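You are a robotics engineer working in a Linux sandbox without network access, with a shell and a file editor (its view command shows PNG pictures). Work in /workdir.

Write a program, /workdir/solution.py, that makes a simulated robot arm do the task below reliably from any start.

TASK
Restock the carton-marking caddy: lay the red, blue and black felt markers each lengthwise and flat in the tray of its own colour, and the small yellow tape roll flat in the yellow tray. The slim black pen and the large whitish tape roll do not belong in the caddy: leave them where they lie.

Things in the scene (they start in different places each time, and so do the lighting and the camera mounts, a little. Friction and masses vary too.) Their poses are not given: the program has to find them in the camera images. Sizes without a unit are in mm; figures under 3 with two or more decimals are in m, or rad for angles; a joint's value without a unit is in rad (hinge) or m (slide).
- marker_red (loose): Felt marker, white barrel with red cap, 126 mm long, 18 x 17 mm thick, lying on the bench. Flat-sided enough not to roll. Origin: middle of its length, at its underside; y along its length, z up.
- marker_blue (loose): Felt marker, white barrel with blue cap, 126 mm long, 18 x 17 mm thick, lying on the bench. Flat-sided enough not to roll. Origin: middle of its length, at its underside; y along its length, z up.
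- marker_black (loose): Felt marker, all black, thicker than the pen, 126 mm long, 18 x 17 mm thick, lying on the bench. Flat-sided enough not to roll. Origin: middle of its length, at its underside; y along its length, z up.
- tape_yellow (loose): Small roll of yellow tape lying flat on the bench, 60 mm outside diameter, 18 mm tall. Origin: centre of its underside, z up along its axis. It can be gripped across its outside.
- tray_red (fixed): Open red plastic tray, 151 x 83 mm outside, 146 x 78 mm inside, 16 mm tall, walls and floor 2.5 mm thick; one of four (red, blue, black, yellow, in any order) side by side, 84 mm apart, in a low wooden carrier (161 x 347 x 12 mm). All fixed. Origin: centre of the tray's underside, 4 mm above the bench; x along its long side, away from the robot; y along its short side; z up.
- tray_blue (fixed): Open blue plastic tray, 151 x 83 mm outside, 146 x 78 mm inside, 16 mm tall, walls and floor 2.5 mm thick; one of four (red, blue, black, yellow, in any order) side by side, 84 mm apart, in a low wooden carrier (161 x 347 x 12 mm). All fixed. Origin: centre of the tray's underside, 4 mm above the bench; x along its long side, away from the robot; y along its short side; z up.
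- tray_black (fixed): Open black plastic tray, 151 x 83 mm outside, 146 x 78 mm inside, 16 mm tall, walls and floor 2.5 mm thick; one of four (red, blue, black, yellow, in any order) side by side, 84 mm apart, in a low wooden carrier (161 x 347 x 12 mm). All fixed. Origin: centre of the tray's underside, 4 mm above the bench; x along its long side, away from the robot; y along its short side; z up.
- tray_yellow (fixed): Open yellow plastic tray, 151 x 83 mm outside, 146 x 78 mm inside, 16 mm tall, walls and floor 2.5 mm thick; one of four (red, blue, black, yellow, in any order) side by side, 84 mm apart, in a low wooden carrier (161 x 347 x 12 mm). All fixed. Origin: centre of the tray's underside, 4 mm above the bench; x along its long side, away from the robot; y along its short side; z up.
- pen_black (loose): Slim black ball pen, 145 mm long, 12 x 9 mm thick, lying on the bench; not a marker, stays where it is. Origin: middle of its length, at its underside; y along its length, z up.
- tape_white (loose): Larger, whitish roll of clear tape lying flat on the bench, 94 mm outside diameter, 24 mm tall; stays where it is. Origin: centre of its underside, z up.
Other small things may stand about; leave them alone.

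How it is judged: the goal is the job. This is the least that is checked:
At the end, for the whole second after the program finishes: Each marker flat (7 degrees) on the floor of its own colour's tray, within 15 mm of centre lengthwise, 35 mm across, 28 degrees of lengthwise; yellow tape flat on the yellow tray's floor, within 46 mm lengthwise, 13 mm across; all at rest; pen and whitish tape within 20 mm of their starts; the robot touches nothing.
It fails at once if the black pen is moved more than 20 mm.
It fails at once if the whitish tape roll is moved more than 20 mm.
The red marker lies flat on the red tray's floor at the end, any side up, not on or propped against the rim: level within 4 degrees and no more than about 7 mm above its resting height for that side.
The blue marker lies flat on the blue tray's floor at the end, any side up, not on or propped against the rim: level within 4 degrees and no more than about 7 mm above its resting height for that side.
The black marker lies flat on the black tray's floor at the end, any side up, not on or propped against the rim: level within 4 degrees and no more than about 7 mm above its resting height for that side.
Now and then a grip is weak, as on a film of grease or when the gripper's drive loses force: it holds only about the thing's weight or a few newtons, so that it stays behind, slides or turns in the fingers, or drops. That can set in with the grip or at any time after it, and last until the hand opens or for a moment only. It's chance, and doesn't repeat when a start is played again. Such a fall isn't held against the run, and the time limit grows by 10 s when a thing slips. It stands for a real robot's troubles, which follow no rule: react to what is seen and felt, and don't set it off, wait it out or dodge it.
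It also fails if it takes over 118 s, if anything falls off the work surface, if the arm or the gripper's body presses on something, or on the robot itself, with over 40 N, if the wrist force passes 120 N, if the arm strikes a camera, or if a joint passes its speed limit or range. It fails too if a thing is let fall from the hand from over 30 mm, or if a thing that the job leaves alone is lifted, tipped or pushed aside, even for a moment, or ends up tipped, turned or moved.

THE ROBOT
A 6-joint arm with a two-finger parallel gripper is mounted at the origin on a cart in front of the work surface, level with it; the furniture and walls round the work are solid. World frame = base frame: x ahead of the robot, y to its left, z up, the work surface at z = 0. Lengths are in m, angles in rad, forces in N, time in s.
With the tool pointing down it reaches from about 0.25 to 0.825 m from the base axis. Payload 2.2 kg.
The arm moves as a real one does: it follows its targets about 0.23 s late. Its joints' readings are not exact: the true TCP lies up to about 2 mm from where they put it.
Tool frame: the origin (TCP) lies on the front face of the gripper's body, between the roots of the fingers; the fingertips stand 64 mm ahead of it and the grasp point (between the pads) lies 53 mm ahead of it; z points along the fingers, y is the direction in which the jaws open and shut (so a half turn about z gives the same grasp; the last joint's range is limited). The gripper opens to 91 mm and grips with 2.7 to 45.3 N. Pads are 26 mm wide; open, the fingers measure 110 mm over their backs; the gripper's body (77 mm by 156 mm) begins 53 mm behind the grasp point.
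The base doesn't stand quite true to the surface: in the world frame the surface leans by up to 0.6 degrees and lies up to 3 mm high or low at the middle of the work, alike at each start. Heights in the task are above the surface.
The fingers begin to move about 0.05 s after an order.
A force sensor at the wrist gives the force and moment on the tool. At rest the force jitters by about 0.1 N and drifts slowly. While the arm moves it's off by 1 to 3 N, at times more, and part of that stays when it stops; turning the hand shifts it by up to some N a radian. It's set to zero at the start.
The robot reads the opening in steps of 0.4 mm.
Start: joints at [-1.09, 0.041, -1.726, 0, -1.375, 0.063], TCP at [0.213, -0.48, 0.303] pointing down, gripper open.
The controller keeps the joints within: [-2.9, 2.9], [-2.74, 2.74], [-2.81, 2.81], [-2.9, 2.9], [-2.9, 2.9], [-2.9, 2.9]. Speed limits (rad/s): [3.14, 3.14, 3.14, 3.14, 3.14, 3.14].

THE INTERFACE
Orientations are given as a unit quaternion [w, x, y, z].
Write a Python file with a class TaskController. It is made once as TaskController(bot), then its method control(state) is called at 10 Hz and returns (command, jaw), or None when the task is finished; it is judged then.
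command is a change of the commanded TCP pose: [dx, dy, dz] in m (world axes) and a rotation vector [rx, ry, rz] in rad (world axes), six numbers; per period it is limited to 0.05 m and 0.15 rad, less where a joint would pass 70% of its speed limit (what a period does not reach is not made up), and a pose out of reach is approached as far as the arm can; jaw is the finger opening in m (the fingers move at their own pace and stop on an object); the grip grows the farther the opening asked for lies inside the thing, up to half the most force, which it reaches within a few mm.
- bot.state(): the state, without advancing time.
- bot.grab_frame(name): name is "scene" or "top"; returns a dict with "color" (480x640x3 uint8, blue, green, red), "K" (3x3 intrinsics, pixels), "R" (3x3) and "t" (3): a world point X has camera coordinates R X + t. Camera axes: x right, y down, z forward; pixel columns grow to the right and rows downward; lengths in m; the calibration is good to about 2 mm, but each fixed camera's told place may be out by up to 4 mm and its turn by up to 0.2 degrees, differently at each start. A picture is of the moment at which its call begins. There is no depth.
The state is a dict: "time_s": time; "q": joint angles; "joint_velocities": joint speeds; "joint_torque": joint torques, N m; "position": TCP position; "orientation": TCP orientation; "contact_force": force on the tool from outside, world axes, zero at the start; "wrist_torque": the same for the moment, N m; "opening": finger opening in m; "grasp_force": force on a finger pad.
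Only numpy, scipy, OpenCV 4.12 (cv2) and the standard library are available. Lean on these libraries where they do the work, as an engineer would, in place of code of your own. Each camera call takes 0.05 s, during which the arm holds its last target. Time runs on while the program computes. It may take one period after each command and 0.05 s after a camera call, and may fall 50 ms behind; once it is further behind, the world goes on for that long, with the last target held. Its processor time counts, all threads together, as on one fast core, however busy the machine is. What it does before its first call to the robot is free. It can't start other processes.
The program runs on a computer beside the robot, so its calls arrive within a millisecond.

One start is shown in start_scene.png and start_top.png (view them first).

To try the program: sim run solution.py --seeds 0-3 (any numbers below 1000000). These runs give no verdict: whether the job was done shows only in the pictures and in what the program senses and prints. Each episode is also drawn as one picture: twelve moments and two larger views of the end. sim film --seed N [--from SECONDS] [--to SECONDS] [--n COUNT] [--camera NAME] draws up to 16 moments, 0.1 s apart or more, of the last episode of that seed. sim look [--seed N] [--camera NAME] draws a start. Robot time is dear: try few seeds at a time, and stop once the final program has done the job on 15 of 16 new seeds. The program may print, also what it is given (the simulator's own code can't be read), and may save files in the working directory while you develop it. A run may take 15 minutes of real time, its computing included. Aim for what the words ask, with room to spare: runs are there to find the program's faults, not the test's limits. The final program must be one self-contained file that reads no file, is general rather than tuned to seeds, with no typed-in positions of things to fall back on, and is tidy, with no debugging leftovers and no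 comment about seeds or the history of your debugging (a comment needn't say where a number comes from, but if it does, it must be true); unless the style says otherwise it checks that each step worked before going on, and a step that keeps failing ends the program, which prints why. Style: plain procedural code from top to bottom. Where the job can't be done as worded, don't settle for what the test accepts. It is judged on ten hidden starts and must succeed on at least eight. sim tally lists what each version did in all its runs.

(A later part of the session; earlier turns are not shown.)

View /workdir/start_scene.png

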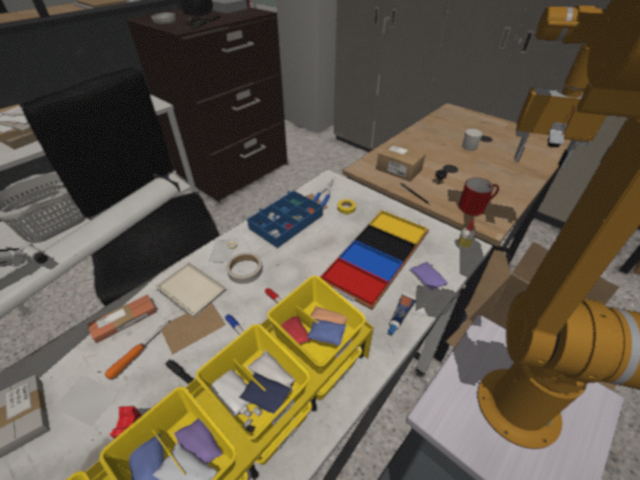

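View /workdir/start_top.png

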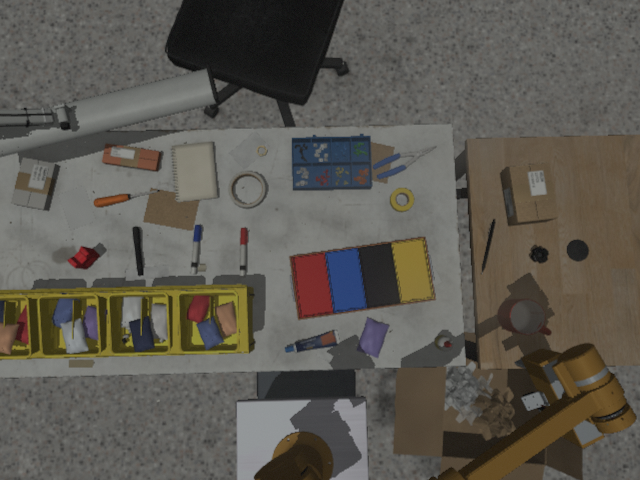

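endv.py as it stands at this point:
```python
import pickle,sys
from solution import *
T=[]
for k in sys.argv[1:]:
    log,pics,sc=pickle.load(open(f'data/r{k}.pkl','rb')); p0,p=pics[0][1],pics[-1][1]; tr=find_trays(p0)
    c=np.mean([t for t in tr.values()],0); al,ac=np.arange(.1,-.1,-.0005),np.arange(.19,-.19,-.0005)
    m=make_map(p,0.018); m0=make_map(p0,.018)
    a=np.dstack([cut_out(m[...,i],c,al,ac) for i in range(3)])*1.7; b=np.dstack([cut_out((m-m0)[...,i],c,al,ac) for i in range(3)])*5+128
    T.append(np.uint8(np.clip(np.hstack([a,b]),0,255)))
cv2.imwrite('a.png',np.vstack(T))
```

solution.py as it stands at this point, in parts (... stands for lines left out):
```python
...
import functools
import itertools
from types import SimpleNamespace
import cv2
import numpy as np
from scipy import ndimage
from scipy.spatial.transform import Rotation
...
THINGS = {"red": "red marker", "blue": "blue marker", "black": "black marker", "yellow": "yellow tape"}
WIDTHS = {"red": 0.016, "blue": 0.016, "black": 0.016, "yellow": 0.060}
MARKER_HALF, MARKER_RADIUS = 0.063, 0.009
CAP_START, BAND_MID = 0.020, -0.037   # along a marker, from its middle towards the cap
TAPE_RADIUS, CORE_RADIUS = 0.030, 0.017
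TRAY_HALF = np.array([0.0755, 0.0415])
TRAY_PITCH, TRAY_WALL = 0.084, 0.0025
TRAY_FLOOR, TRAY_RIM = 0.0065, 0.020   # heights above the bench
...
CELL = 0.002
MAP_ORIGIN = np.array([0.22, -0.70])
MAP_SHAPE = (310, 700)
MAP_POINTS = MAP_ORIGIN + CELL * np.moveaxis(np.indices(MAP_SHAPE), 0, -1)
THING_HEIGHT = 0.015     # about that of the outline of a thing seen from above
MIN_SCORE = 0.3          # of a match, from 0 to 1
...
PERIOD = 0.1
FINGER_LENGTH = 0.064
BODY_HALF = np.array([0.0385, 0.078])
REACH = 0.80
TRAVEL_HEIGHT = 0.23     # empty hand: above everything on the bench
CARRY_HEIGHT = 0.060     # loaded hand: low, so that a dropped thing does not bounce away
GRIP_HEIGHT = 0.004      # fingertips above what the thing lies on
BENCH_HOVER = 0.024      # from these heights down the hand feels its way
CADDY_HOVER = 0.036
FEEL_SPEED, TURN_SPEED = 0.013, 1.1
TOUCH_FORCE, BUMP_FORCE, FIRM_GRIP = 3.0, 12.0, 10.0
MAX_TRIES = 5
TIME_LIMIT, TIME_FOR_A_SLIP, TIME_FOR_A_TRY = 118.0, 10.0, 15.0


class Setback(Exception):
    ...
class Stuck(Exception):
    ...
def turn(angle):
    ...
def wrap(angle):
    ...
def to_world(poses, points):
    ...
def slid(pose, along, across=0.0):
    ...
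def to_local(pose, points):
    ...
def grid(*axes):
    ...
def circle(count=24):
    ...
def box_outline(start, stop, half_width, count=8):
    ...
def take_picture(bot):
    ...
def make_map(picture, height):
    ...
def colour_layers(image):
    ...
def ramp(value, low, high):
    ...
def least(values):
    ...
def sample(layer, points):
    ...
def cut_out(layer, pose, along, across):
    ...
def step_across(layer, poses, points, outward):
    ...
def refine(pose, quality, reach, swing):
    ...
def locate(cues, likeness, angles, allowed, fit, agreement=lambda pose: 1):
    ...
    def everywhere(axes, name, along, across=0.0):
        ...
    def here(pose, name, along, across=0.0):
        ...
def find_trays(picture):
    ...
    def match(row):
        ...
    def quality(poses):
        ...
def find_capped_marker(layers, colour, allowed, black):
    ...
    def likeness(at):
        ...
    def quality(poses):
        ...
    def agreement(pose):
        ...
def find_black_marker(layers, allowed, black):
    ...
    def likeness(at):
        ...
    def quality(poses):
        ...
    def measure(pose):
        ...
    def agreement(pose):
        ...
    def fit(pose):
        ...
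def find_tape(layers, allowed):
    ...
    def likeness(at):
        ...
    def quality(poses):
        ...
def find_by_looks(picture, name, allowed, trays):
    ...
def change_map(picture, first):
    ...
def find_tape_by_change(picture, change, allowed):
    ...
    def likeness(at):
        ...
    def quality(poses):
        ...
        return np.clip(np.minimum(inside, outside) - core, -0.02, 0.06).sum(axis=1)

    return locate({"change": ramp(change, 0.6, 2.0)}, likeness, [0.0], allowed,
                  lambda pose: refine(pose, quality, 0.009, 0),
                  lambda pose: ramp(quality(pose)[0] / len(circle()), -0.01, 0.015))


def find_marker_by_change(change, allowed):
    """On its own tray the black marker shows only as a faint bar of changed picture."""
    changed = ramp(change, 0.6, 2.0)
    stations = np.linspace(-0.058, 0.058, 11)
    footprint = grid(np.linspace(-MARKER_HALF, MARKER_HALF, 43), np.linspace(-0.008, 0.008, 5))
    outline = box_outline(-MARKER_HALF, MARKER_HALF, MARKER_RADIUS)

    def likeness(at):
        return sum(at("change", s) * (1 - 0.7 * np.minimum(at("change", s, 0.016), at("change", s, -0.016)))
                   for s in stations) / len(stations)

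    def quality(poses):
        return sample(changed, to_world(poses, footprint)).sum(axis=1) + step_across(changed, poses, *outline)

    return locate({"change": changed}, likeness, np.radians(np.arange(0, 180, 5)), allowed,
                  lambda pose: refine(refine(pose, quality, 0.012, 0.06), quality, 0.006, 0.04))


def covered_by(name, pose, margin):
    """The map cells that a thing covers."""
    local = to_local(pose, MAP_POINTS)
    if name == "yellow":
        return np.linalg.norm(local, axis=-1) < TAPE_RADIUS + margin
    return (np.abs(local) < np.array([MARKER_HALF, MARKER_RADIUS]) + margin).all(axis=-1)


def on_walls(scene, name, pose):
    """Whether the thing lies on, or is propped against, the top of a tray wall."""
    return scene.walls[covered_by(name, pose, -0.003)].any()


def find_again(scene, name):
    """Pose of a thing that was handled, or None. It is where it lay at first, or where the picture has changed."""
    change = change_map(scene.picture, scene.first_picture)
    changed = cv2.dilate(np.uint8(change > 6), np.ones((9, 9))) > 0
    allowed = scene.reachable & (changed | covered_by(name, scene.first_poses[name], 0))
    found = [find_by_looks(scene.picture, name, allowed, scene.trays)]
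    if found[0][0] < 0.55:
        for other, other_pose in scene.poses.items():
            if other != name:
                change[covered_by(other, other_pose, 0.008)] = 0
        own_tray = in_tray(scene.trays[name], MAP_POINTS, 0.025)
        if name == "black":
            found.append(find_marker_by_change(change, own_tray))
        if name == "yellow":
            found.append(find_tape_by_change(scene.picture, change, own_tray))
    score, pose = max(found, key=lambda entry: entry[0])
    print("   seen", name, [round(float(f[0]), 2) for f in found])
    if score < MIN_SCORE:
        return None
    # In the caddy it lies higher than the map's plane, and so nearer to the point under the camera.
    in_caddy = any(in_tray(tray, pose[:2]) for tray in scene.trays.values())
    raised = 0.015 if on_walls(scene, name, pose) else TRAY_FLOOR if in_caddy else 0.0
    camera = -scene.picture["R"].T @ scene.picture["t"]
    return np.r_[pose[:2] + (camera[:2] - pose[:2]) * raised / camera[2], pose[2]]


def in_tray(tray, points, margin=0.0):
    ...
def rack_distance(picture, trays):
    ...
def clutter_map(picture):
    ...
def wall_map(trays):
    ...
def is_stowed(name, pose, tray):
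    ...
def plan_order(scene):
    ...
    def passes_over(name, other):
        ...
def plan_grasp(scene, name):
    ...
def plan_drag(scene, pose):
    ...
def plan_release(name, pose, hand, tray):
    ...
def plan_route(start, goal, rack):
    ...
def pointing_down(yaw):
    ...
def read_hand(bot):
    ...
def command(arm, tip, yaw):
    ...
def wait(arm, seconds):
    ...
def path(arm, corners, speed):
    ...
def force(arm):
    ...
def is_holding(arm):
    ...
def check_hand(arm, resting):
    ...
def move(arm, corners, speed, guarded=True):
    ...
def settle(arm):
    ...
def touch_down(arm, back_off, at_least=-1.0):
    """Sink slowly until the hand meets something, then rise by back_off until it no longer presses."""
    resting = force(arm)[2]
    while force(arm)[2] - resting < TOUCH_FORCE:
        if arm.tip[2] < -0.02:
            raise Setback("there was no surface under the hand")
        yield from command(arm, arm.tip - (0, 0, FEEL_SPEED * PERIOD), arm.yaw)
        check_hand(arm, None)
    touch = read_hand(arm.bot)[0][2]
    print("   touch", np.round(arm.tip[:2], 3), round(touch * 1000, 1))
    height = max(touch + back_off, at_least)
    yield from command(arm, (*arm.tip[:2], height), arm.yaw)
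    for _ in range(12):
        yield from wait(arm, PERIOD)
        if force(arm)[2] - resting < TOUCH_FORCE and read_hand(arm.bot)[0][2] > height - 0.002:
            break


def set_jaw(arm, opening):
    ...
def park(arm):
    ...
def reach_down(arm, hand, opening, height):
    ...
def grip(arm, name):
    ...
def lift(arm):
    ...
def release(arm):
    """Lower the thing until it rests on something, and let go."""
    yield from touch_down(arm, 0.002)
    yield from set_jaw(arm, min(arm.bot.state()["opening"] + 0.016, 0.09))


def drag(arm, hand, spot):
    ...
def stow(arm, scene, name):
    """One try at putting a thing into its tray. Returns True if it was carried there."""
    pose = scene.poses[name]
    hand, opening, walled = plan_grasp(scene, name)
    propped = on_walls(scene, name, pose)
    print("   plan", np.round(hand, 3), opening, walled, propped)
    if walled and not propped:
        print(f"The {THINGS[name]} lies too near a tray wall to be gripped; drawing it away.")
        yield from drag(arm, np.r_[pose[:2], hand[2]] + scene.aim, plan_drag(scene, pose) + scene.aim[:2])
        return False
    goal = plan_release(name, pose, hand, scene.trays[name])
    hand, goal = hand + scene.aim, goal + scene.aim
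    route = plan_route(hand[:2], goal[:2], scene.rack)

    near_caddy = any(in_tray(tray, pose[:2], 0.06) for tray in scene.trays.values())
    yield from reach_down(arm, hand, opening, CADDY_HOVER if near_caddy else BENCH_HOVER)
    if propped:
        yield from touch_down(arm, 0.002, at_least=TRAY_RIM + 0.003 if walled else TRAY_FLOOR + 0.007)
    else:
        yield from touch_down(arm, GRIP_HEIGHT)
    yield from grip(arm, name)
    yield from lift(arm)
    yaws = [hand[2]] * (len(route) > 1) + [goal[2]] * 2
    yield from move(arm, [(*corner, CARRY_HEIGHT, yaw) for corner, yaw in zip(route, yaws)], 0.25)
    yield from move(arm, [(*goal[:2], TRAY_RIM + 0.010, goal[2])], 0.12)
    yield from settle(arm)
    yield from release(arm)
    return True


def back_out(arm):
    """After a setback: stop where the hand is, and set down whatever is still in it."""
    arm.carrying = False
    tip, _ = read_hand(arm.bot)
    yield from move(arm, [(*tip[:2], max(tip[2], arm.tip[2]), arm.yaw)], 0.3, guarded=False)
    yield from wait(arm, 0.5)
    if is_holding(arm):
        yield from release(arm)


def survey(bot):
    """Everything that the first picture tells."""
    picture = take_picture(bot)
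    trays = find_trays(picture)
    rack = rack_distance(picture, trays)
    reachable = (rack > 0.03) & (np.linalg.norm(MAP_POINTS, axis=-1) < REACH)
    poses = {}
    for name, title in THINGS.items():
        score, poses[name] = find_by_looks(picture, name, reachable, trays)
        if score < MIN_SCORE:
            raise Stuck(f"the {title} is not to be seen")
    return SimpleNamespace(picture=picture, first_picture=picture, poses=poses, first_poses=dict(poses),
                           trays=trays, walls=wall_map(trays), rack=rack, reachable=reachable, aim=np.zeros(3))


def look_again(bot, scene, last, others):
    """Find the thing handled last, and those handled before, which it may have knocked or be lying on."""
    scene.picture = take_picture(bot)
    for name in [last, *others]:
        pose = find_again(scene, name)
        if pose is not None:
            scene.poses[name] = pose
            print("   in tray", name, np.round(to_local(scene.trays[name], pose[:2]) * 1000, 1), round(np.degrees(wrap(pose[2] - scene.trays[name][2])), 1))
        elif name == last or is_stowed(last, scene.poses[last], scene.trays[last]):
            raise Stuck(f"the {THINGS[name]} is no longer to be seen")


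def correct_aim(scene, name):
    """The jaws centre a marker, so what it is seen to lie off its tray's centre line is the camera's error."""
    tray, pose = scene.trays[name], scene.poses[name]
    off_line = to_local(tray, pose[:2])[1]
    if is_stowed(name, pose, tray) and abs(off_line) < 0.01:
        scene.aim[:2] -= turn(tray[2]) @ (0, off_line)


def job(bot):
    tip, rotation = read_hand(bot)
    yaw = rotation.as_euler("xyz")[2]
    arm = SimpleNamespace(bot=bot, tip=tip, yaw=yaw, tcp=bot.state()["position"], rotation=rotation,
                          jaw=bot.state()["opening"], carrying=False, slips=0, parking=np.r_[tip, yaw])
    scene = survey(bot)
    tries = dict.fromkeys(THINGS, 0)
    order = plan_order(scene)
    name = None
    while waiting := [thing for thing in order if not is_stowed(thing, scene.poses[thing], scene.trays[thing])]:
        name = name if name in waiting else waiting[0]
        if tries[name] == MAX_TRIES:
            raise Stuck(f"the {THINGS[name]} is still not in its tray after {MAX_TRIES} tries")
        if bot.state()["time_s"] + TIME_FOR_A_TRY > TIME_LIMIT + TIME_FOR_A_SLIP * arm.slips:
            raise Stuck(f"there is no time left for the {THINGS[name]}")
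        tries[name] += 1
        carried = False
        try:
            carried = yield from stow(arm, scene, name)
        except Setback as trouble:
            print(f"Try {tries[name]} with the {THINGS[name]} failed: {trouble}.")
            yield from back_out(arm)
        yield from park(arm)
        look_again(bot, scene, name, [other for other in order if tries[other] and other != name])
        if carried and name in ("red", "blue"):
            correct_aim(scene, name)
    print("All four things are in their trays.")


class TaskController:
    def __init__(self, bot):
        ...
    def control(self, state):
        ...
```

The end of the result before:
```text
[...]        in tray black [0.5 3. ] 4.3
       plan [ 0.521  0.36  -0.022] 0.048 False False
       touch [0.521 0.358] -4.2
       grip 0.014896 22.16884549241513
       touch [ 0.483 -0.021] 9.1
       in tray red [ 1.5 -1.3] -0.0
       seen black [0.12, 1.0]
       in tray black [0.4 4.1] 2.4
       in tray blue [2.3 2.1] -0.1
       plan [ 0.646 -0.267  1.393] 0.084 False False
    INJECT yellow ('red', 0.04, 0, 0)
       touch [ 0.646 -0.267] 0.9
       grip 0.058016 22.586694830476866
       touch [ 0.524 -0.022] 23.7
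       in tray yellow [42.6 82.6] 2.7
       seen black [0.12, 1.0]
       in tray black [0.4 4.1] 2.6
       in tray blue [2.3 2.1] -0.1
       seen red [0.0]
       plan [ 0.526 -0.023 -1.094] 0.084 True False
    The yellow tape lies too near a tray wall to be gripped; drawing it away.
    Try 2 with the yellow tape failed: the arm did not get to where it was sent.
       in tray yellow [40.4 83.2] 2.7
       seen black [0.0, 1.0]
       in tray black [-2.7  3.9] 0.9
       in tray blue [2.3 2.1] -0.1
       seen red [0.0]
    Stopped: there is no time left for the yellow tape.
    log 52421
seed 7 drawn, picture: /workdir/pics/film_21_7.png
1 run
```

```bash
cd /workdir; python3 - <<'E'
s=open('solution.py').read()
def rep(a,b):
    global s
    assert s.count(a)==1,a
    s=s.replace(a,b)
def between(a,b,new):
    global s
    i=s.index(a); j=s.index(b,i); s=s[:i]+new+s[j:]
between("def find_marker_by_change(","def covered_by(",'''def find_marker_by_change(change, allowed):
    """On its own tray the black marker shows only as a faint bar of changed picture."""
    stations = np.linspace(-0.058, 0.058, 11)
    footprint = grid(np.linspace(-MARKER_HALF, MARKER_HALF, 43), np.linspace(-0.008, 0.008, 5))

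    def likeness(at):
        return sum(at("change", s) * (1 - 0.7 * np.minimum(at("change", s, 0.016), at("change", s, -0.016)))
                   for s in stations) / len(stations)

    def fit(pose):
        usual = np.median(sample(change, to_world(pose, footprint)))
        bar = ramp(change, 0.2 * usual, 1.2 * usual + 1e-6)
        for reach in (0.012, 0.006):
            pose = refine(pose, lambda poses: sample(bar, to_world(poses, footprint)).sum(axis=1), reach, 0.05)
        return pose

    return locate({"change": ramp(change, 0.6, 2.0)}, likeness, np.radians(np.arange(0, 180, 5)), allowed, fit)


''')
between("def on_walls(","def find_again(",'''def is_propped(scene, name, pose):
    """Whether the thing lies on, or leans against, the top of a tray wall or of another thing."""
    others = [covered_by(other, other_pose, -0.003) for other, other_pose in scene.poses.items() if other != name]
    return np.any([scene.walls > 0, *others], axis=0)[covered_by(name, pose, -0.003)].any()


''')
s=s.replace("on_walls(scene","is_propped(scene")
rep("CADDY_HOVER = 0.036","CADDY_HOVER = 0.036")
open('solution.py','w').write(s)
E
cat > tk.py <<'E'
import pickle,sys,glob
from solution import *
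T=[]
for k,idx in (('0',[-1]),('1',[-1]),('2',[-1]),('3',[-1]),('36677',[-2,-1]),('30003',[-2,-1]),('52421',[1,2,3,4,5,6,7])):
    log,pics,sc=pickle.load(open(f'data/r{k}.pkl','rb')); tr=find_trays(pics[0][1]); t=tr['black']
    for i in idx:
        ch=change_map(pics[i][1],pics[0][1]); s,p=find_marker_by_change(ch,in_tray(t,MAP_POINTS,0.025))
        im=cv2.cvtColor(np.uint8(np.clip(cut_out(ch,t,np.arange(.1,-.1,-.0005),np.arange(.05,-.05,-.0005))*25,0,255)),cv2.COLOR_GRAY2BGR)
        q=to_local(t,to_world(p,np.array([(-1,-1),(1,-1),(1,1),(-1,1)])*[.063,.012])[0])
        cv2.polylines(im,[np.int32(np.c_[(.05-q[:,1])*2000,(.1-q[:,0])*2000])],True,(0,255,0)); cv2.putText(im,f'{s:.2f} {to_local(t,p[:2])[0]*1e3:.1f}',(2,14),0,.5,(0,0,255)); T.append(im)
T.append(0*T[0]); cv2.imwrite('a.png',np.vstack([np.hstack(T[:8]),np.hstack(T[8:16])]))
E
python3 tk.py
```

View /workdir/a.png

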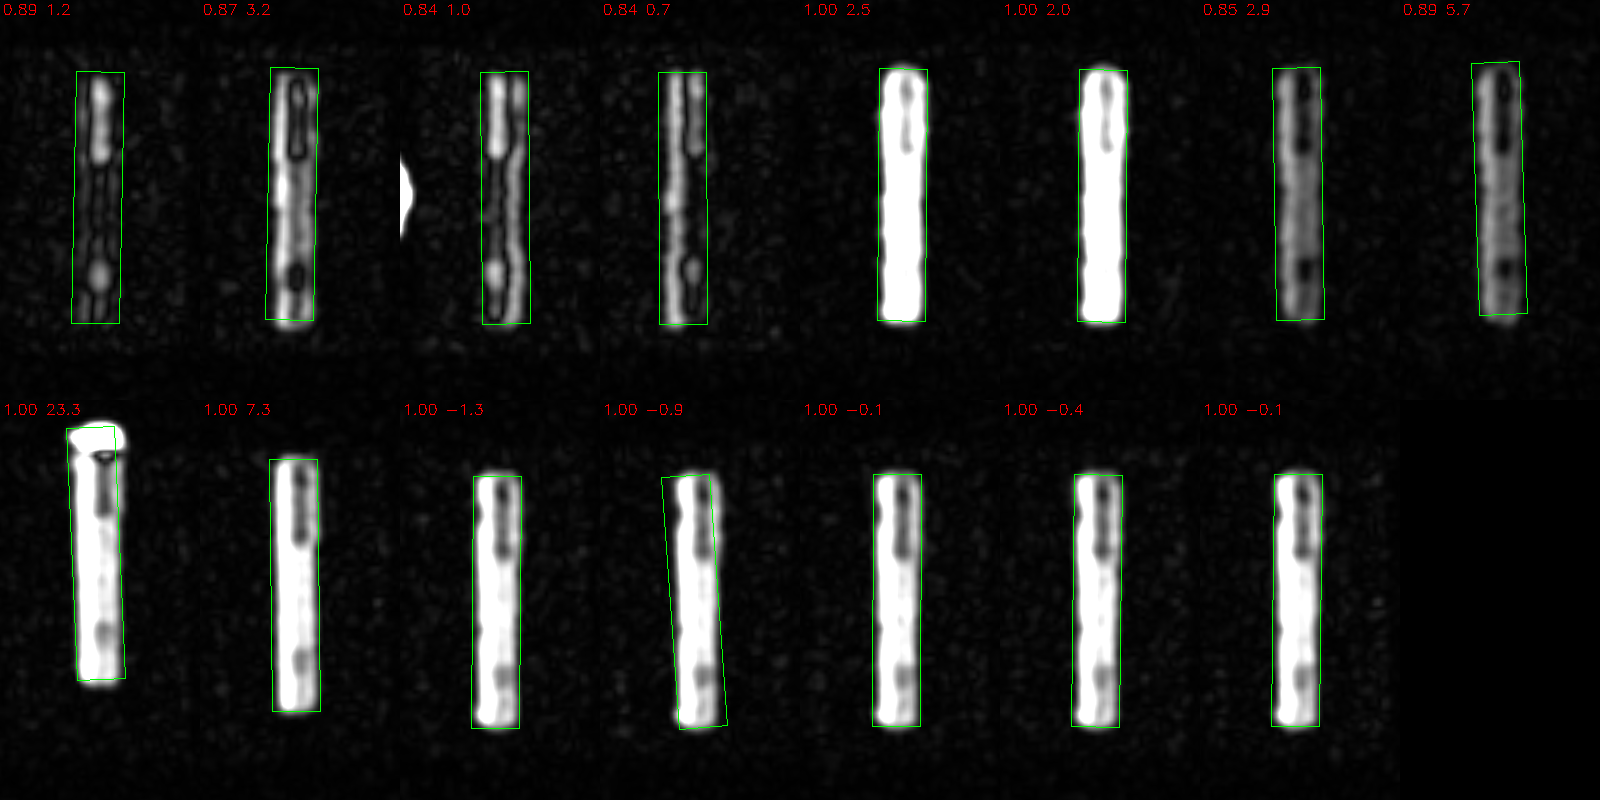

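```bash
cd /workdir; python3 - <<'E'
import re
s=open('solution.py').read()
def rep(a,b):
    global s
    assert s.count(a)==1,a
    s=s.replace(a,b)
def between(a,b,new):
    global s
    i=s.index(a); j=s.index(b,i); s=s[:i]+new+s[j:]
s=re.sub(r'\n *print\("   .*','',s)
rep("for reach in (0.012, 0.006):","for reach in (0.012, 0.008, 0.004):")
between("def look_again(","def correct_aim(",'''def look_again(bot, scene, last, laid_down, others):
    """Find the thing handled last, and those handled before, which it may have knocked or be lying on."""
    scene.picture = take_picture(bot)
    scene.unseen = []
    for name in [last, *others]:
        pose = find_again(scene, name)
        if pose is not None:
            scene.poses[name] = pose
            continue
        scene.unseen.append(name)
        if name == last:
            if not laid_down:
                raise Stuck(f"the {THINGS[name]} is no longer to be seen")
            # It was felt to meet the tray's floor, and shows nowhere else.
            scene.poses[name] = scene.trays[name]


''')
rep("look_again(bot, scene, name, [other","look_again(bot, scene, name, laid_down, [other")
s=s.replace("carried = ","laid_down = ").replace("if carried and","if laid_down and")
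rep("Returns True if it was carried there.","Returns whether it was laid on the tray's floor.")
rep('''    yield from release(arm)
    return True''','''    return (yield from release(arm)) < TRAY_RIM - 0.003''')
rep('''and let go."""
    yield from touch_down(arm, 0.002)
    yield from set_jaw(arm, min(arm.bot.state()["opening"] + 0.016, 0.09))
''','''and let go. Returns the height of the touch."""
    touch = yield from touch_down(arm, 0.002)
    yield from set_jaw(arm, min(arm.bot.state()["opening"] + 0.016, 0.09))
    return touch
''')
rep('''> height - 0.002:
            break
''','''> height - 0.002:
            break
    return touch
''')
rep('''"""Sink slowly until the hand meets something, then rise by back_off until it no longer presses."""''','''"""Sink slowly until the hand meets something, and rise again by back_off. Returns the height of the touch."""''')
rep("reachable=reachable, aim=np.zeros(3))","reachable=reachable,\n                           aim=np.zeros(3), unseen=[])")
rep('''    print("All four things are in their trays.")''','''    print("All four things are in their trays.")
    for name in scene.unseen:
        print(f"The last picture does not confirm that for the {THINGS[name]}.")''')
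open('solution.py','w').write(s)
E
cat solution.py
```

```text
"""Restock the caddy: each marker into the tray of its colour, the small tape roll into the yellow one.

The job is a loop: look from the parking pose with the top camera, move one thing that is not yet in
its tray, park, look again. The steps that move the arm are generators yielding one command a period.
"""
import functools
import itertools
from types import SimpleNamespace

import cv2
import numpy as np
from scipy import ndimage
from scipy.spatial.transform import Rotation

# The things, each called by the colour of its tray.
THINGS = {"red": "red marker", "blue": "blue marker", "black": "black marker", "yellow": "yellow tape"}
WIDTHS = {"red": 0.016, "blue": 0.016, "black": 0.016, "yellow": 0.060}
MARKER_HALF, MARKER_RADIUS = 0.063, 0.009
CAP_START, BAND_MID = 0.020, -0.037   # along a marker, from its middle towards the cap
TAPE_RADIUS, CORE_RADIUS = 0.030, 0.017
TRAY_HALF = np.array([0.0755, 0.0415])
TRAY_PITCH, TRAY_WALL = 0.084, 0.0025
TRAY_FLOOR, TRAY_RIM = 0.0065, 0.020   # heights above the bench

# The top picture is redrawn as a map: rows run along x, columns along y.
CELL = 0.002
MAP_ORIGIN = np.array([0.22, -0.70])
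MAP_SHAPE = (310, 700)
MAP_POINTS = MAP_ORIGIN + CELL * np.moveaxis(np.indices(MAP_SHAPE), 0, -1)
THING_HEIGHT = 0.015     # about that of the outline of a thing seen from above
MIN_SCORE = 0.3          # of a match, from 0 to 1

# The robot. Its positions in this program are those of the point between the fingertips.
PERIOD = 0.1
FINGER_LENGTH = 0.064
BODY_HALF = np.array([0.0385, 0.078])
REACH = 0.80
TRAVEL_HEIGHT = 0.23     # empty hand: above everything on the bench
CARRY_HEIGHT = 0.060     # loaded hand: low, so that a dropped thing does not bounce away
GRIP_HEIGHT = 0.004      # fingertips above what the thing lies on
BENCH_HOVER = 0.024      # from these heights down the hand feels its way
CADDY_HOVER = 0.036
FEEL_SPEED, TURN_SPEED = 0.013, 1.1
TOUCH_FORCE, BUMP_FORCE, FIRM_GRIP = 3.0, 12.0, 10.0
MAX_TRIES = 5
TIME_LIMIT, TIME_FOR_A_SLIP, TIME_FOR_A_TRY = 118.0, 10.0, 15.0


class Setback(Exception):
    """A try has gone wrong; the text says how."""


class Stuck(Exception):
    """The job cannot go on; the text says why."""


# ------------------------------------------------------------------ geometry
def turn(angle):
    c, s = np.cos(angle), np.sin(angle)
    return np.array([[c, -s], [s, c]])


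def wrap(angle):
    """The direction of a line, between -90 and 90 degrees."""
    return (angle + np.pi / 2) % np.pi - np.pi / 2


def to_world(poses, points):
    """Points of a thing's own frame in the world, for each pose (x, y, angle)."""
    x, y, angle = np.atleast_2d(poses).T[:, :, None]
    along, across = np.asarray(points).T
    return np.stack([x + along * np.cos(angle) - across * np.sin(angle),
                     y + along * np.sin(angle) + across * np.cos(angle)], axis=-1)


def slid(pose, along, across=0.0):
    return np.r_[pose[:2] + turn(pose[2]) @ (along, across), pose[2]]


def to_local(pose, points):
    return (points - pose[:2]) @ turn(pose[2])


def grid(*axes):
    return np.array(list(itertools.product(*axes)))


def circle(count=24):
    angles = np.arange(count) * 2 * np.pi / count
    return np.c_[np.cos(angles), np.sin(angles)]


def box_outline(start, stop, half_width, count=8):
    """Points on the sides and ends of a rectangle, and their outward directions."""
    sides = [((s, side * half_width), (0, side)) for side in (-1, 1)
             for s in np.linspace(start, stop, count + 2)[1:-1]]
    ends = [((s, w * half_width), (way, 0)) for s, way in ((start, -1), (stop, 1)) for w in np.linspace(-0.5, 0.5, 5)]
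    return tuple(np.array(part) for part in zip(*(sides + ends)))


# -------------------------------------------------------------------- seeing
def take_picture(bot):
    """A top picture, averaged over a few frames against noise."""
    frames = [bot.grab_frame("top") for _ in range(4)]
    return dict(frames[0], color=np.mean([frame["color"] for frame in frames], axis=0, dtype=np.float32))


def make_map(picture, height):
    """The picture as a map of the level plane at this height."""
    plane = np.array([[0, CELL, MAP_ORIGIN[0]], [CELL, 0, MAP_ORIGIN[1]], [0, 0, height], [0, 0, 1]])
    to_pixels = picture["K"] @ np.c_[picture["R"], picture["t"]] @ plane
    return cv2.warpPerspective(np.float32(picture["color"]), to_pixels, MAP_SHAPE[::-1],
                               flags=cv2.WARP_INVERSE_MAP | cv2.INTER_LINEAR, borderMode=cv2.BORDER_REPLICATE)


def colour_layers(image):
    """How red, blue, yellow and grey each cell is, in or out of shadow, and how bright and white (log scale)."""
    b, g, r = cv2.split(image)
    top = np.maximum(np.maximum(b, g), r) + 8
    low = np.minimum(np.minimum(b, g), r) + 8
    return {"red": (r - g - np.abs(g - b)) / top,
            "blue": (b - np.maximum(g, r)) / top,
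            "yellow": (np.minimum(r, g) - b - np.abs(r - g)) / top,
            "grey": low / top,
            "bright": np.log(top),
            "white": np.log(low)}


def ramp(value, low, high):
    return np.clip((value - low) / (high - low), 0, 1)


def least(values):
    return functools.reduce(np.minimum, values)


def sample(layer, points):
    """The layer's values at world points."""
    cells = np.moveaxis((points - MAP_ORIGIN) / CELL, -1, 0)
    return ndimage.map_coordinates(layer, cells, order=1, mode="nearest")


def cut_out(layer, pose, along, across):
    """The layer on a grid in a thing's own frame."""
    return sample(layer, to_world(pose, grid(along, across))).reshape(len(along), len(across))


def step_across(layer, poses, points, outward):
    """For each pose, by how much the layer is higher just inside an outline than just outside, summed."""
    inside, outside = (sample(layer, to_world(poses, points + gap * outward)) for gap in (-0.0025, 0.0025))
    return (inside - outside).sum(axis=1)


def refine(pose, quality, reach, swing):
    """Climb to the best quality(poses) near the pose, on grids that get finer."""
    steps = np.linspace(-1, 1, 7)
    offsets = grid(steps * reach, steps * reach, np.unique(steps * swing))
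    for scale in (1, 0.35, 0.12):
        poses = pose + scale * offsets
        pose = poses[np.argmax(quality(poses))]
    return pose


def locate(cues, likeness, angles, allowed, fit, agreement=lambda pose: 1):
    """Best (score, pose) of a thing.

    likeness(at) reads the cue layers in the thing's frame and is tried at every allowed cell and angle.
    The best few places are made exact by fit(pose) and then checked in detail by agreement(pose).
    """
    pad = 45
    padded = {name: np.pad(layer, pad, mode="edge") for name, layer in cues.items()}

    def everywhere(axes, name, along, across=0.0):
        i, j = pad + np.rint(axes @ [along, across] / CELL).astype(int)
        return padded[name][i:i + MAP_SHAPE[0], j:j + MAP_SHAPE[1]]

    def here(pose, name, along, across=0.0):
        return sample(cues[name], to_world(pose, [(along, across)])).item()

    best, best_angle = np.zeros(MAP_SHAPE, np.float32), np.zeros(MAP_SHAPE)
    for angle in angles:
        score = likeness(functools.partial(everywhere, turn(angle)))
        best_angle[score > best] = angle
        best = np.maximum(best, score)
    best *= allowed
    found = [(0.0, None)]
    for _ in range(6):
        _, score, _, (j, i) = cv2.minMaxLoc(best)
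        if score < 0.2:
            break
        cv2.circle(best, (j, i), 8, 0, -1)
        pose = fit(np.r_[MAP_POINTS[i, j], best_angle[i, j]])
        found.append((likeness(functools.partial(here, pose)) * agreement(pose), pose))
    return max(found, key=lambda entry: entry[0])


def find_trays(picture):
    """Pose of each tray. The red one is the largest red patch; the others are in a row with it."""
    layers = colour_layers(make_map(picture, TRAY_RIM))
    red = cv2.morphologyEx(np.uint8(layers["red"] > 0.25), cv2.MORPH_OPEN, np.ones((15, 15)))
    contours, _ = cv2.findContours(red, cv2.RETR_EXTERNAL, cv2.CHAIN_APPROX_SIMPLE)
    if not contours:
        raise Stuck("there is no red tray in the picture")
    corners = cv2.boxPoints(cv2.minAreaRect(max(contours, key=cv2.contourArea)))[:, ::-1] * CELL + MAP_ORIGIN
    long_side = max(np.diff(corners[:3], axis=0), key=np.linalg.norm)
    pose = np.r_[corners.mean(axis=0), wrap(np.arctan2(long_side[1], long_side[0]))]

    floor = grid(np.linspace(-0.06, 0.06, 7), np.linspace(-0.028, 0.028, 5))
    bench = np.percentile(layers["bright"], 75)
    cues = {name: ramp(layers[name], 0.1, 0.3) for name in ("red", "blue", "yellow")}
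    cues["black"] = ramp(bench - layers["bright"], 0.3, 0.6) * ramp(layers["grey"], 0.6, 0.8)
    rows = [{name: (k - order.index("red")) * TRAY_PITCH for k, name in enumerate(order)}
            for order in itertools.permutations(cues)]

    def match(row):
        return min(sample(cues[name], to_world(pose, floor + [0, y])).mean() for name, y in row.items())

    row = max(rows, key=match)
    if match(row) < 0.5:
        raise Stuck("the four trays are not all in the picture")
    points, outward = box_outline(-TRAY_HALF[0], TRAY_HALF[0], TRAY_HALF[1])
    hues = {name: np.maximum(layers[name], 0) for name in ("red", "blue", "yellow")}

    def quality(poses):
        return sum(step_across(hue, poses, points + [0, row[name]], outward) for name, hue in hues.items())

    pose = refine(pose, quality, 0.004, 0.04)
    return {name: slid(pose, 0, y) for name, y in row.items()}


def find_capped_marker(layers, colour, allowed, black):
    """A coloured cap, a white barrel and a dark band in line, standing out from what is on either side."""
    cues = dict(layers, cap=ramp(layers[colour], 0.08, 0.27), grey=ramp(layers["grey"], 0.55, 0.8))
    hue = np.maximum(layers[colour], 0)
    cap = box_outline(CAP_START, MARKER_HALF, 0.0085)
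    band = box_outline(BAND_MID - 0.005, BAND_MID + 0.005, 0.0075, 3)
    barrel = box_outline(BAND_MID + 0.005, CAP_START, 0.0075)

    def likeness(at):
        coloured = least(at("cap", s) for s in (0.028, 0.041, 0.054))
        grey = least(at("grey", s) for s in (0.011, -0.005, -0.021))
        banded = ramp(least(at("white", s) for s in (0.008, -0.008, -0.020)) - at("bright", BAND_MID), -0.2, 0.4)
        slim_cap = least(1 - at("cap", s, w) for s, w in ((0.041, 0.017), (0.041, -0.017), (0.072, 0)))
        beside = np.maximum(at("white", -0.005, 0.015), at("white", -0.005, -0.015))
        return coloured * grey * banded * np.maximum(slim_cap, ramp(at("white", -0.005) - beside, 0.1, 0.5))

    def quality(poses):
        return (2 * step_across(hue, poses, *cap) - step_across(layers["bright"], poses, *band)
                + 2 * step_across(layers["grey"], poses, *barrel))

    def agreement(pose):
        """The colour ends where the cap does, the band is really black, the barrel white and round."""
        along = np.arange(-0.058, 0.059, 0.002)
        hues = cut_out(layers[colour], pose, along, (-0.003, 0, 0.003)).mean(axis=1)
        section = np.median(cut_out(layers["white"], pose, np.linspace(-0.028, 0.016, 12), np.linspace(-0.01, 0.01, 11)), axis=0)
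        ridge = section[3:8].max() - (section[:4].min() + section[7:].min()) / 2
        darkest = np.percentile(cut_out(layers["bright"], pose, BAND_MID + np.array([-0.002, 0, 0.002]), np.linspace(-0.005, 0.005, 5)), 25)
        blackness = (section[5] - darkest) / max(section[5] - black, 0.3)
        whiteness = np.percentile(cut_out(layers["grey"], pose, np.linspace(-0.028, 0.014, 12), (-0.004, 0, 0.004)), 15)
        return (ramp(np.corrcoef(hues, along > CAP_START)[0, 1], 0.75, 0.93) * ramp(blackness, 0.1, 0.8)
                * ramp(whiteness, 0.72, 0.86) * ramp(ridge, -0.15, 0.15))

    return locate(cues, likeness, np.radians(np.arange(0, 360, 8)), allowed,
                  lambda pose: refine(pose, quality, 0.005, 0.1), agreement)


def find_black_marker(layers, allowed, black):
    """A bar of a marker's length and thickness, about as dark as the black tray. The pen is longer and thinner."""
    cues = {"bright": layers["bright"], "dark": ramp(layers["grey"], 0.55, 0.8) * ramp(black - layers["bright"], -0.8, -0.45)}
    stations = np.linspace(-0.045, 0.045, 7)
    outline = box_outline(-MARKER_HALF, MARKER_HALF, 0.008)
    along, across = np.linspace(-0.090, 0.090, 181), np.linspace(-0.016, 0.016, 65)

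    def likeness(at):
        contrast = sum(ramp(np.minimum(at("bright", s, 0.015), at("bright", s, -0.015))
                            - np.maximum(at("bright", s, 0.004), at("bright", s, -0.004)), 0, 0.5) for s in stations)
        ends = least(at("bright", 0.070 * way) - at("bright", 0.052 * way) for way in (-1, 1))
        return contrast / len(stations) * (0.7 + 0.3 * ramp(ends, 0, 0.4)) * least(at("dark", s) for s in stations[1::2])

    def quality(poses):
        return -step_across(layers["bright"], poses, *outline)

    def measure(pose):
        """Thickness of the dark bar, and where along the axis it ends."""
        patch = cut_out(layers["bright"], pose, along, across)
        middle = np.median(patch[np.abs(along) < 0.045], axis=0)
        level = (patch - middle.min()) / (np.ptp(middle) + 1e-6)
        runs, _ = ndimage.label(level[:, np.abs(across) < 0.004].min(axis=1) < 0.55)
        width = np.median((level[np.abs(along) < 0.045] < 0.45).sum(axis=1)) * (across[1] - across[0])
        return width, along[runs == runs[len(along) // 2]][[0, -1]]

    def agreement(pose):
        width, ends = measure(pose)
        return ramp(width, 0.0105, 0.013) * ramp(0.024 - width, 0, 0.004) * ramp(np.ptp(ends), 0.085, 0.1) * ramp(0.15 - np.ptp(ends), 0, 0.018)

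    def fit(pose):
        pose = refine(pose, quality, 0.005, 0.1)
        _, ends = measure(pose)
        if np.ptp(ends) > 2 * MARKER_HALF - 0.009:
            return refine(slid(pose, ends.mean()), quality, 0.004, 0.03)
        # One end is hidden. The true one is that beyond which the surface looks as it does to the side.
        beyond = cut_out(layers["white"], pose, ends + (-0.007, 0.007), (-0.02, 0, 0.02))
        true_end = np.argmin(np.abs(np.diff(beyond, axis=1)).min(axis=1))
        return slid(pose, ends[true_end] + (MARKER_HALF, -MARKER_HALF)[true_end])

    return locate(cues, likeness, np.radians(np.arange(0, 180, 5)), allowed, fit, agreement)


def find_tape(layers, allowed):
    """A yellow ring with no yellow inside it or round it."""
    def likeness(at):
        ring, around = (sum(at("yellow", *(radius * way)) for way in circle(12)) / 12 for radius in (0.0235, 0.038))
        return ring * (1 - around) * (1 - at("yellow", 0))

    def quality(poses):
        return step_across(layers["yellow"], poses, TAPE_RADIUS * circle(), circle())

    return locate({"yellow": ramp(layers["yellow"], 0.1, 0.3)}, likeness, [0.0], allowed,
                  lambda pose: refine(pose, quality, 0.005, 0))


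def find_by_looks(picture, name, allowed, trays):
    layers = colour_layers(make_map(picture, THING_HEIGHT))
    if name == "yellow":
< truncated lines 325-470 >
...ose, 0.005)] = 0
    for tray in scene.trays.values():
        clutter[in_tray(tray, MAP_POINTS)] = 0
    for other, other_pose in scene.poses.items():
        if other != name:
            clutter[covered_by(other, other_pose, 0.002)] = 1
    if name == "yellow":
        # At the yaw it will have in the tray, an error of the camera is the same at both ends and cancels.
        turns = np.radians(np.arange(-90, 90, 7.5))
        hands = np.array([(*pose[:2], wrap(scene.trays[name][2] + np.pi / 2 + angle)) for angle in turns])
        awkward, openings = 0.15 * np.abs(np.sin(turns)), (0.084, 0.074)
    else:
        # The pads stay off a coloured cap, which is thicker than the barrel.
        shifts = grid(np.arange(-0.016, 0.0161 if name == "black" else 0.0041, 0.004), (-0.006, 0, 0.006))
        hands = np.array([slid(pose, *shift) for shift in shifts])
        hands[:, 2] = wrap(pose[2])
        awkward, openings = 40 * shifts[:, 0] ** 2 + 30 * np.abs(shifts[:, 1]), (0.048, 0.038)

    body = to_world(hands, grid(np.linspace(-1, 1, 15), np.linspace(-1, 1, 29)) * (BODY_HALF + 0.008))
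    clearance = sample(scene.rack, body).min(axis=1)
    awkward = awkward + sample(clutter, body).mean(axis=1) + ramp(0.02 - clearance, 0, 0.02) + 10 * (clearance <= 0)
    choices = []
    for rank, opening in enumerate(openings):
        pad = np.linspace(-0.015, 0.015, 9)
        fingers = grid(pad, np.outer((-1, 1), opening / 2 + np.linspace(0, 0.014, 5)).ravel())
        sweep = grid(pad, np.outer((-1, 1), np.linspace(WIDTHS[name] / 2, opening / 2 + 0.0145, 14)).ravel())
        walled = sample(scene.walls, to_world(hands, sweep)).max(axis=1) > 0.5
        costs = awkward + sample(clutter, to_world(hands, fingers)).mean(axis=1) + 0.2 * rank + 2 * walled
        choices += [(cost, hand, opening, blocked) for cost, hand, blocked in zip(costs, hands, walled)]
    cost, hand, opening, walled = min(choices, key=lambda choice: choice[0])
    if cost >= 10:
        raise Stuck(f"the {THINGS[name]} lies too close to the bins to be gripped")
    return hand, opening, walled


def plan_drag(scene, pose):
    """Where to draw a thing that lies against a wall: to the middle of its tray, or away from the caddy."""
    tray = min(scene.trays.values(), key=lambda tray: np.linalg.norm(tray[:2] - pose[:2]))
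    local = to_local(tray, pose[:2])
    beyond = local - np.clip(local, -TRAY_HALF, TRAY_HALF)
    if not beyond.any():
        return tray[:2]
    return pose[:2] + turn(tray[2]) @ beyond * 0.025 / np.linalg.norm(beyond)


def plan_release(name, pose, hand, tray):
    """The hand pose that puts the thing in the middle of its tray; the jaws open along the tray for the tape."""
    wanted = tray[2] + (np.pi / 2 if name == "yellow" else 0)
    yaw = hand[2] + wrap(wanted - hand[2])
    return slid(np.r_[tray[:2], yaw], -to_local(hand, pose[:2])[0])


def plan_route(start, goal, rack):
    """Corners of a low route: straight if that clears the rack, else along a lane farther out."""
    needed = np.linalg.norm(BODY_HALF) + 0.015
    ends = sample(rack, np.array([start, goal]))
    routes = [[start, goal]] + [[start, (max(x, start[0]), start[1]), (x, goal[1]), goal]
                                for x in np.arange(min(start[0], goal[0]), 0.7, 0.01)]
    for route in routes:
        points = np.vstack([np.linspace(a, b, 40) for a, b in zip(route, route[1:])])
        from_ends = np.linalg.norm(points[:, None] - np.array([start, goal]), axis=2)
        if (sample(rack, points) >= np.minimum(needed, (ends + 0.8 * from_ends).min(axis=1) - 0.002)).all():
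            return np.array(route[1:])
    raise Stuck("there is no clear way past the bins")


# -------------------------------------------------------------------- moving
def pointing_down(yaw):
    return Rotation.from_euler("xz", [np.pi, yaw])


def read_hand(bot):
    """Fingertip position and hand rotation."""
    state = bot.state()
    rotation = Rotation.from_quat(state["orientation"], scalar_first=True)
    return state["position"] + rotation.apply([0, 0, FINGER_LENGTH]), rotation


def command(arm, tip, yaw):
    """Order a new hand pose for one period."""
    rotation = pointing_down(yaw)
    tcp = tip + np.array([0, 0, FINGER_LENGTH])
    change = np.r_[tcp - arm.tcp, (rotation * arm.rotation.inv()).as_rotvec()]
    arm.tip, arm.yaw, arm.tcp, arm.rotation = np.array(tip), yaw, tcp, rotation
    yield change, arm.jaw


def wait(arm, seconds):
    for _ in range(round(seconds / PERIOD)):
        yield from command(arm, arm.tip, arm.yaw)


def path(arm, corners, speed):
    """Poses (x, y, z, yaw), one a period, through the corners; corners are rounded and the ends eased."""
    poses = np.vstack([np.r_[arm.tip, arm.yaw], corners])
    legs = np.diff(poses, axis=0)
    durations = np.maximum(np.linalg.norm(legs[:, :3], axis=1) / speed, np.abs(legs[:, 3]) / TURN_SPEED)
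    times = np.r_[0, np.cumsum(durations + 1e-6)]
    ticks = np.arange(-1, np.ceil(times[-1] / PERIOD) + 3) * PERIOD
    return np.column_stack([np.convolve(np.interp(ticks, times, column), np.ones(3) / 3, "valid") for column in poses.T])


def force(arm):
    return arm.bot.state()["contact_force"]


def is_holding(arm):
    return arm.jaw == 0 and arm.bot.state()["opening"] > 0.005


def check_hand(arm, resting):
    """Raise Setback if the thing carried has left the fingers or the hand has run into something."""
    if arm.carrying and not is_holding(arm):
        arm.slips += 1
        raise Setback("it slipped from the fingers")
    if resting is not None and np.linalg.norm(force(arm) - resting) > BUMP_FORCE:
        raise Setback("the hand met something on its way")


def move(arm, corners, speed, guarded=True):
    resting = force(arm) if guarded else None
    for pose in path(arm, corners, speed):
        yield from command(arm, pose[:3], pose[3])
        check_hand(arm, resting)


def settle(arm):
    """Wait for the arm to catch up with its orders."""
    resting = force(arm)
    for _ in range(20):
        if np.linalg.norm(read_hand(arm.bot)[0] - arm.tip) < 0.0025:
            return
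        yield from wait(arm, PERIOD)
        check_hand(arm, resting)
    raise Setback("the arm did not get to where it was sent")


def touch_down(arm, back_off, at_least=-1.0):
    """Sink slowly until the hand meets something, and rise again by back_off. Returns the height of the touch."""
    resting = force(arm)[2]
    while force(arm)[2] - resting < TOUCH_FORCE:
        if arm.tip[2] < -0.02:
            raise Setback("there was no surface under the hand")
        yield from command(arm, arm.tip - (0, 0, FEEL_SPEED * PERIOD), arm.yaw)
        check_hand(arm, None)
    touch = read_hand(arm.bot)[0][2]
    height = max(touch + back_off, at_least)
    yield from command(arm, (*arm.tip[:2], height), arm.yaw)
    for _ in range(12):
        yield from wait(arm, PERIOD)
        if force(arm)[2] - resting < TOUCH_FORCE and read_hand(arm.bot)[0][2] > height - 0.002:
            break
    return touch


def set_jaw(arm, opening):
    """Order an opening and wait until the fingers have stopped."""
    arm.jaw, arm.carrying = opening, False
    yield from wait(arm, 0.2)
    for _ in range(20):
        before = arm.bot.state()["opening"]
        yield from wait(arm, PERIOD)
        if abs(arm.bot.state()["opening"] - before) < 0.0005:
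            return


def park(arm):
    """Straight up, slowly at first, then out of the camera's view."""
    yield from move(arm, [(*arm.tip[:2], arm.tip[2] + 0.025, arm.yaw)], 0.12, guarded=False)
    yield from move(arm, [(*arm.tip[:2], TRAVEL_HEIGHT, arm.yaw), arm.parking], 0.42, guarded=False)
    yield from wait(arm, 0.2)


# ------------------------------------------------------------------- the job
def reach_down(arm, hand, opening, height):
    arm.jaw = opening
    yield from move(arm, [(*hand[:2], TRAVEL_HEIGHT, hand[2])], 0.45)
    yield from move(arm, [(*hand[:2], height, hand[2])], 0.3)
    yield from settle(arm)


def grip(arm, name):
    """Shut the fingers on the thing, and once more if the grip is weak."""
    for _ in range(2):
        yield from set_jaw(arm, 0.0)
        state = arm.bot.state()
        if abs(state["opening"] - WIDTHS[name]) < 0.006 and state["grasp_force"] > FIRM_GRIP:
            arm.carrying = True
            return
        print(f"No firm grip on the {THINGS[name]}: {1000 * state['opening']:.0f} mm, {state['grasp_force']:.1f} N.")
        yield from set_jaw(arm, min(max(state["opening"], WIDTHS[name]) + 0.012, 0.09))
    raise Setback("the fingers got no firm grip")


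def lift(arm):
    """Raise the thing, but no farther if the grip fails: here a fall does the least harm."""
    resting = force(arm)
    for pose in path(arm, [(*arm.tip[:2], CARRY_HEIGHT, arm.yaw)], 0.12):
        yield from command(arm, pose[:3], pose[3])
        check_hand(arm, resting)
        if arm.bot.state()["grasp_force"] < FIRM_GRIP:
            raise Setback("the grip went weak")


def release(arm):
    """Lower the thing until it rests on something, and let go. Returns the height of the touch."""
    touch = yield from touch_down(arm, 0.002)
    yield from set_jaw(arm, min(arm.bot.state()["opening"] + 0.016, 0.09))
    return touch


def drag(arm, hand, spot):
    """Draw a thing to a spot by pressing lightly on it with the shut fingers."""
    yield from reach_down(arm, hand, 0.001, CADDY_HOVER)
    yield from touch_down(arm, -0.001)
    yield from move(arm, [(*spot, arm.tip[2], arm.yaw)], 0.04, guarded=False)
    yield from wait(arm, 0.3)
    yield from move(arm, [(*spot, arm.tip[2] + 0.006, arm.yaw)], 0.03, guarded=False)
    yield from wait(arm, 0.2)


def stow(arm, scene, name):
    """One try at putting a thing into its tray. Returns whether it was laid on the tray's floor."""
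    pose = scene.poses[name]
    hand, opening, walled = plan_grasp(scene, name)
    propped = is_propped(scene, name, pose)
    if walled and not propped:
        print(f"The {THINGS[name]} lies too near a tray wall to be gripped; drawing it away.")
        yield from drag(arm, np.r_[pose[:2], hand[2]] + scene.aim, plan_drag(scene, pose) + scene.aim[:2])
        return False
    goal = plan_release(name, pose, hand, scene.trays[name])
    hand, goal = hand + scene.aim, goal + scene.aim
    route = plan_route(hand[:2], goal[:2], scene.rack)

    near_caddy = any(in_tray(tray, pose[:2], 0.06) for tray in scene.trays.values())
    yield from reach_down(arm, hand, opening, CADDY_HOVER if near_caddy else BENCH_HOVER)
    if propped:
        yield from touch_down(arm, 0.002, at_least=TRAY_RIM + 0.003 if walled else TRAY_FLOOR + 0.007)
    else:
        yield from touch_down(arm, GRIP_HEIGHT)
    yield from grip(arm, name)
    yield from lift(arm)
    yaws = [hand[2]] * (len(route) > 1) + [goal[2]] * 2
    yield from move(arm, [(*corner, CARRY_HEIGHT, yaw) for corner, yaw in zip(route, yaws)], 0.25)
    yield from move(arm, [(*goal[:2], TRAY_RIM + 0.010, goal[2])], 0.12)
    yield from settle(arm)
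    return (yield from release(arm)) < TRAY_RIM - 0.003


def back_out(arm):
    """After a setback: stop where the hand is, and set down whatever is still in it."""
    arm.carrying = False
    tip, _ = read_hand(arm.bot)
    yield from move(arm, [(*tip[:2], max(tip[2], arm.tip[2]), arm.yaw)], 0.3, guarded=False)
    yield from wait(arm, 0.5)
    if is_holding(arm):
        yield from release(arm)


def survey(bot):
    """Everything that the first picture tells."""
    picture = take_picture(bot)
    trays = find_trays(picture)
    rack = rack_distance(picture, trays)
    reachable = (rack > 0.03) & (np.linalg.norm(MAP_POINTS, axis=-1) < REACH)
    poses = {}
    for name, title in THINGS.items():
        score, poses[name] = find_by_looks(picture, name, reachable, trays)
        if score < MIN_SCORE:
            raise Stuck(f"the {title} is not to be seen")
    return SimpleNamespace(picture=picture, first_picture=picture, poses=poses, first_poses=dict(poses),
                           trays=trays, walls=wall_map(trays), rack=rack, reachable=reachable,
                           aim=np.zeros(3), unseen=[])


def look_again(bot, scene, last, laid_down, others):
    """Find the thing handled last, and those handled before, which it may have knocked or be lying on."""
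    scene.picture = take_picture(bot)
    scene.unseen = []
    for name in [last, *others]:
        pose = find_again(scene, name)
        if pose is not None:
            scene.poses[name] = pose
            continue
        scene.unseen.append(name)
        if name == last:
            if not laid_down:
                raise Stuck(f"the {THINGS[name]} is no longer to be seen")
            # It was felt to meet the tray's floor, and shows nowhere else.
            scene.poses[name] = scene.trays[name]


def correct_aim(scene, name):
    """The jaws centre a marker, so what it is seen to lie off its tray's centre line is the camera's error."""
    tray, pose = scene.trays[name], scene.poses[name]
    off_line = to_local(tray, pose[:2])[1]
    if is_stowed(name, pose, tray) and abs(off_line) < 0.01:
        scene.aim[:2] -= turn(tray[2]) @ (0, off_line)


def job(bot):
    tip, rotation = read_hand(bot)
    yaw = rotation.as_euler("xyz")[2]
    arm = SimpleNamespace(bot=bot, tip=tip, yaw=yaw, tcp=bot.state()["position"], rotation=rotation,
                          jaw=bot.state()["opening"], carrying=False, slips=0, parking=np.r_[tip, yaw])
    scene = survey(bot)
    tries = dict.fromkeys(THINGS, 0)
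    order = plan_order(scene)
    name = None
    while waiting := [thing for thing in order if not is_stowed(thing, scene.poses[thing], scene.trays[thing])]:
        name = name if name in waiting else waiting[0]
        if tries[name] == MAX_TRIES:
            raise Stuck(f"the {THINGS[name]} is still not in its tray after {MAX_TRIES} tries")
        if bot.state()["time_s"] + TIME_FOR_A_TRY > TIME_LIMIT + TIME_FOR_A_SLIP * arm.slips:
            raise Stuck(f"there is no time left for the {THINGS[name]}")
        tries[name] += 1
        laid_down = False
        try:
            laid_down = yield from stow(arm, scene, name)
        except Setback as trouble:
            print(f"Try {tries[name]} with the {THINGS[name]} failed: {trouble}.")
            yield from back_out(arm)
        yield from park(arm)
        look_again(bot, scene, name, laid_down, [other for other in order if tries[other] and other != name])
        if laid_down and name in ("red", "blue"):
            correct_aim(scene, name)
    print("All four things are in their trays.")
    for name in scene.unseen:
        print(f"The last picture does not confirm that for the {THINGS[name]}.")


class TaskController:
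    def __init__(self, bot):
        self.commands = job(bot)

    def control(self, state):
        try:
            return next(self.commands, None)
        except (Stuck, Setback) as reason:
            print(f"Stopped: {reason}.")
            return None
```

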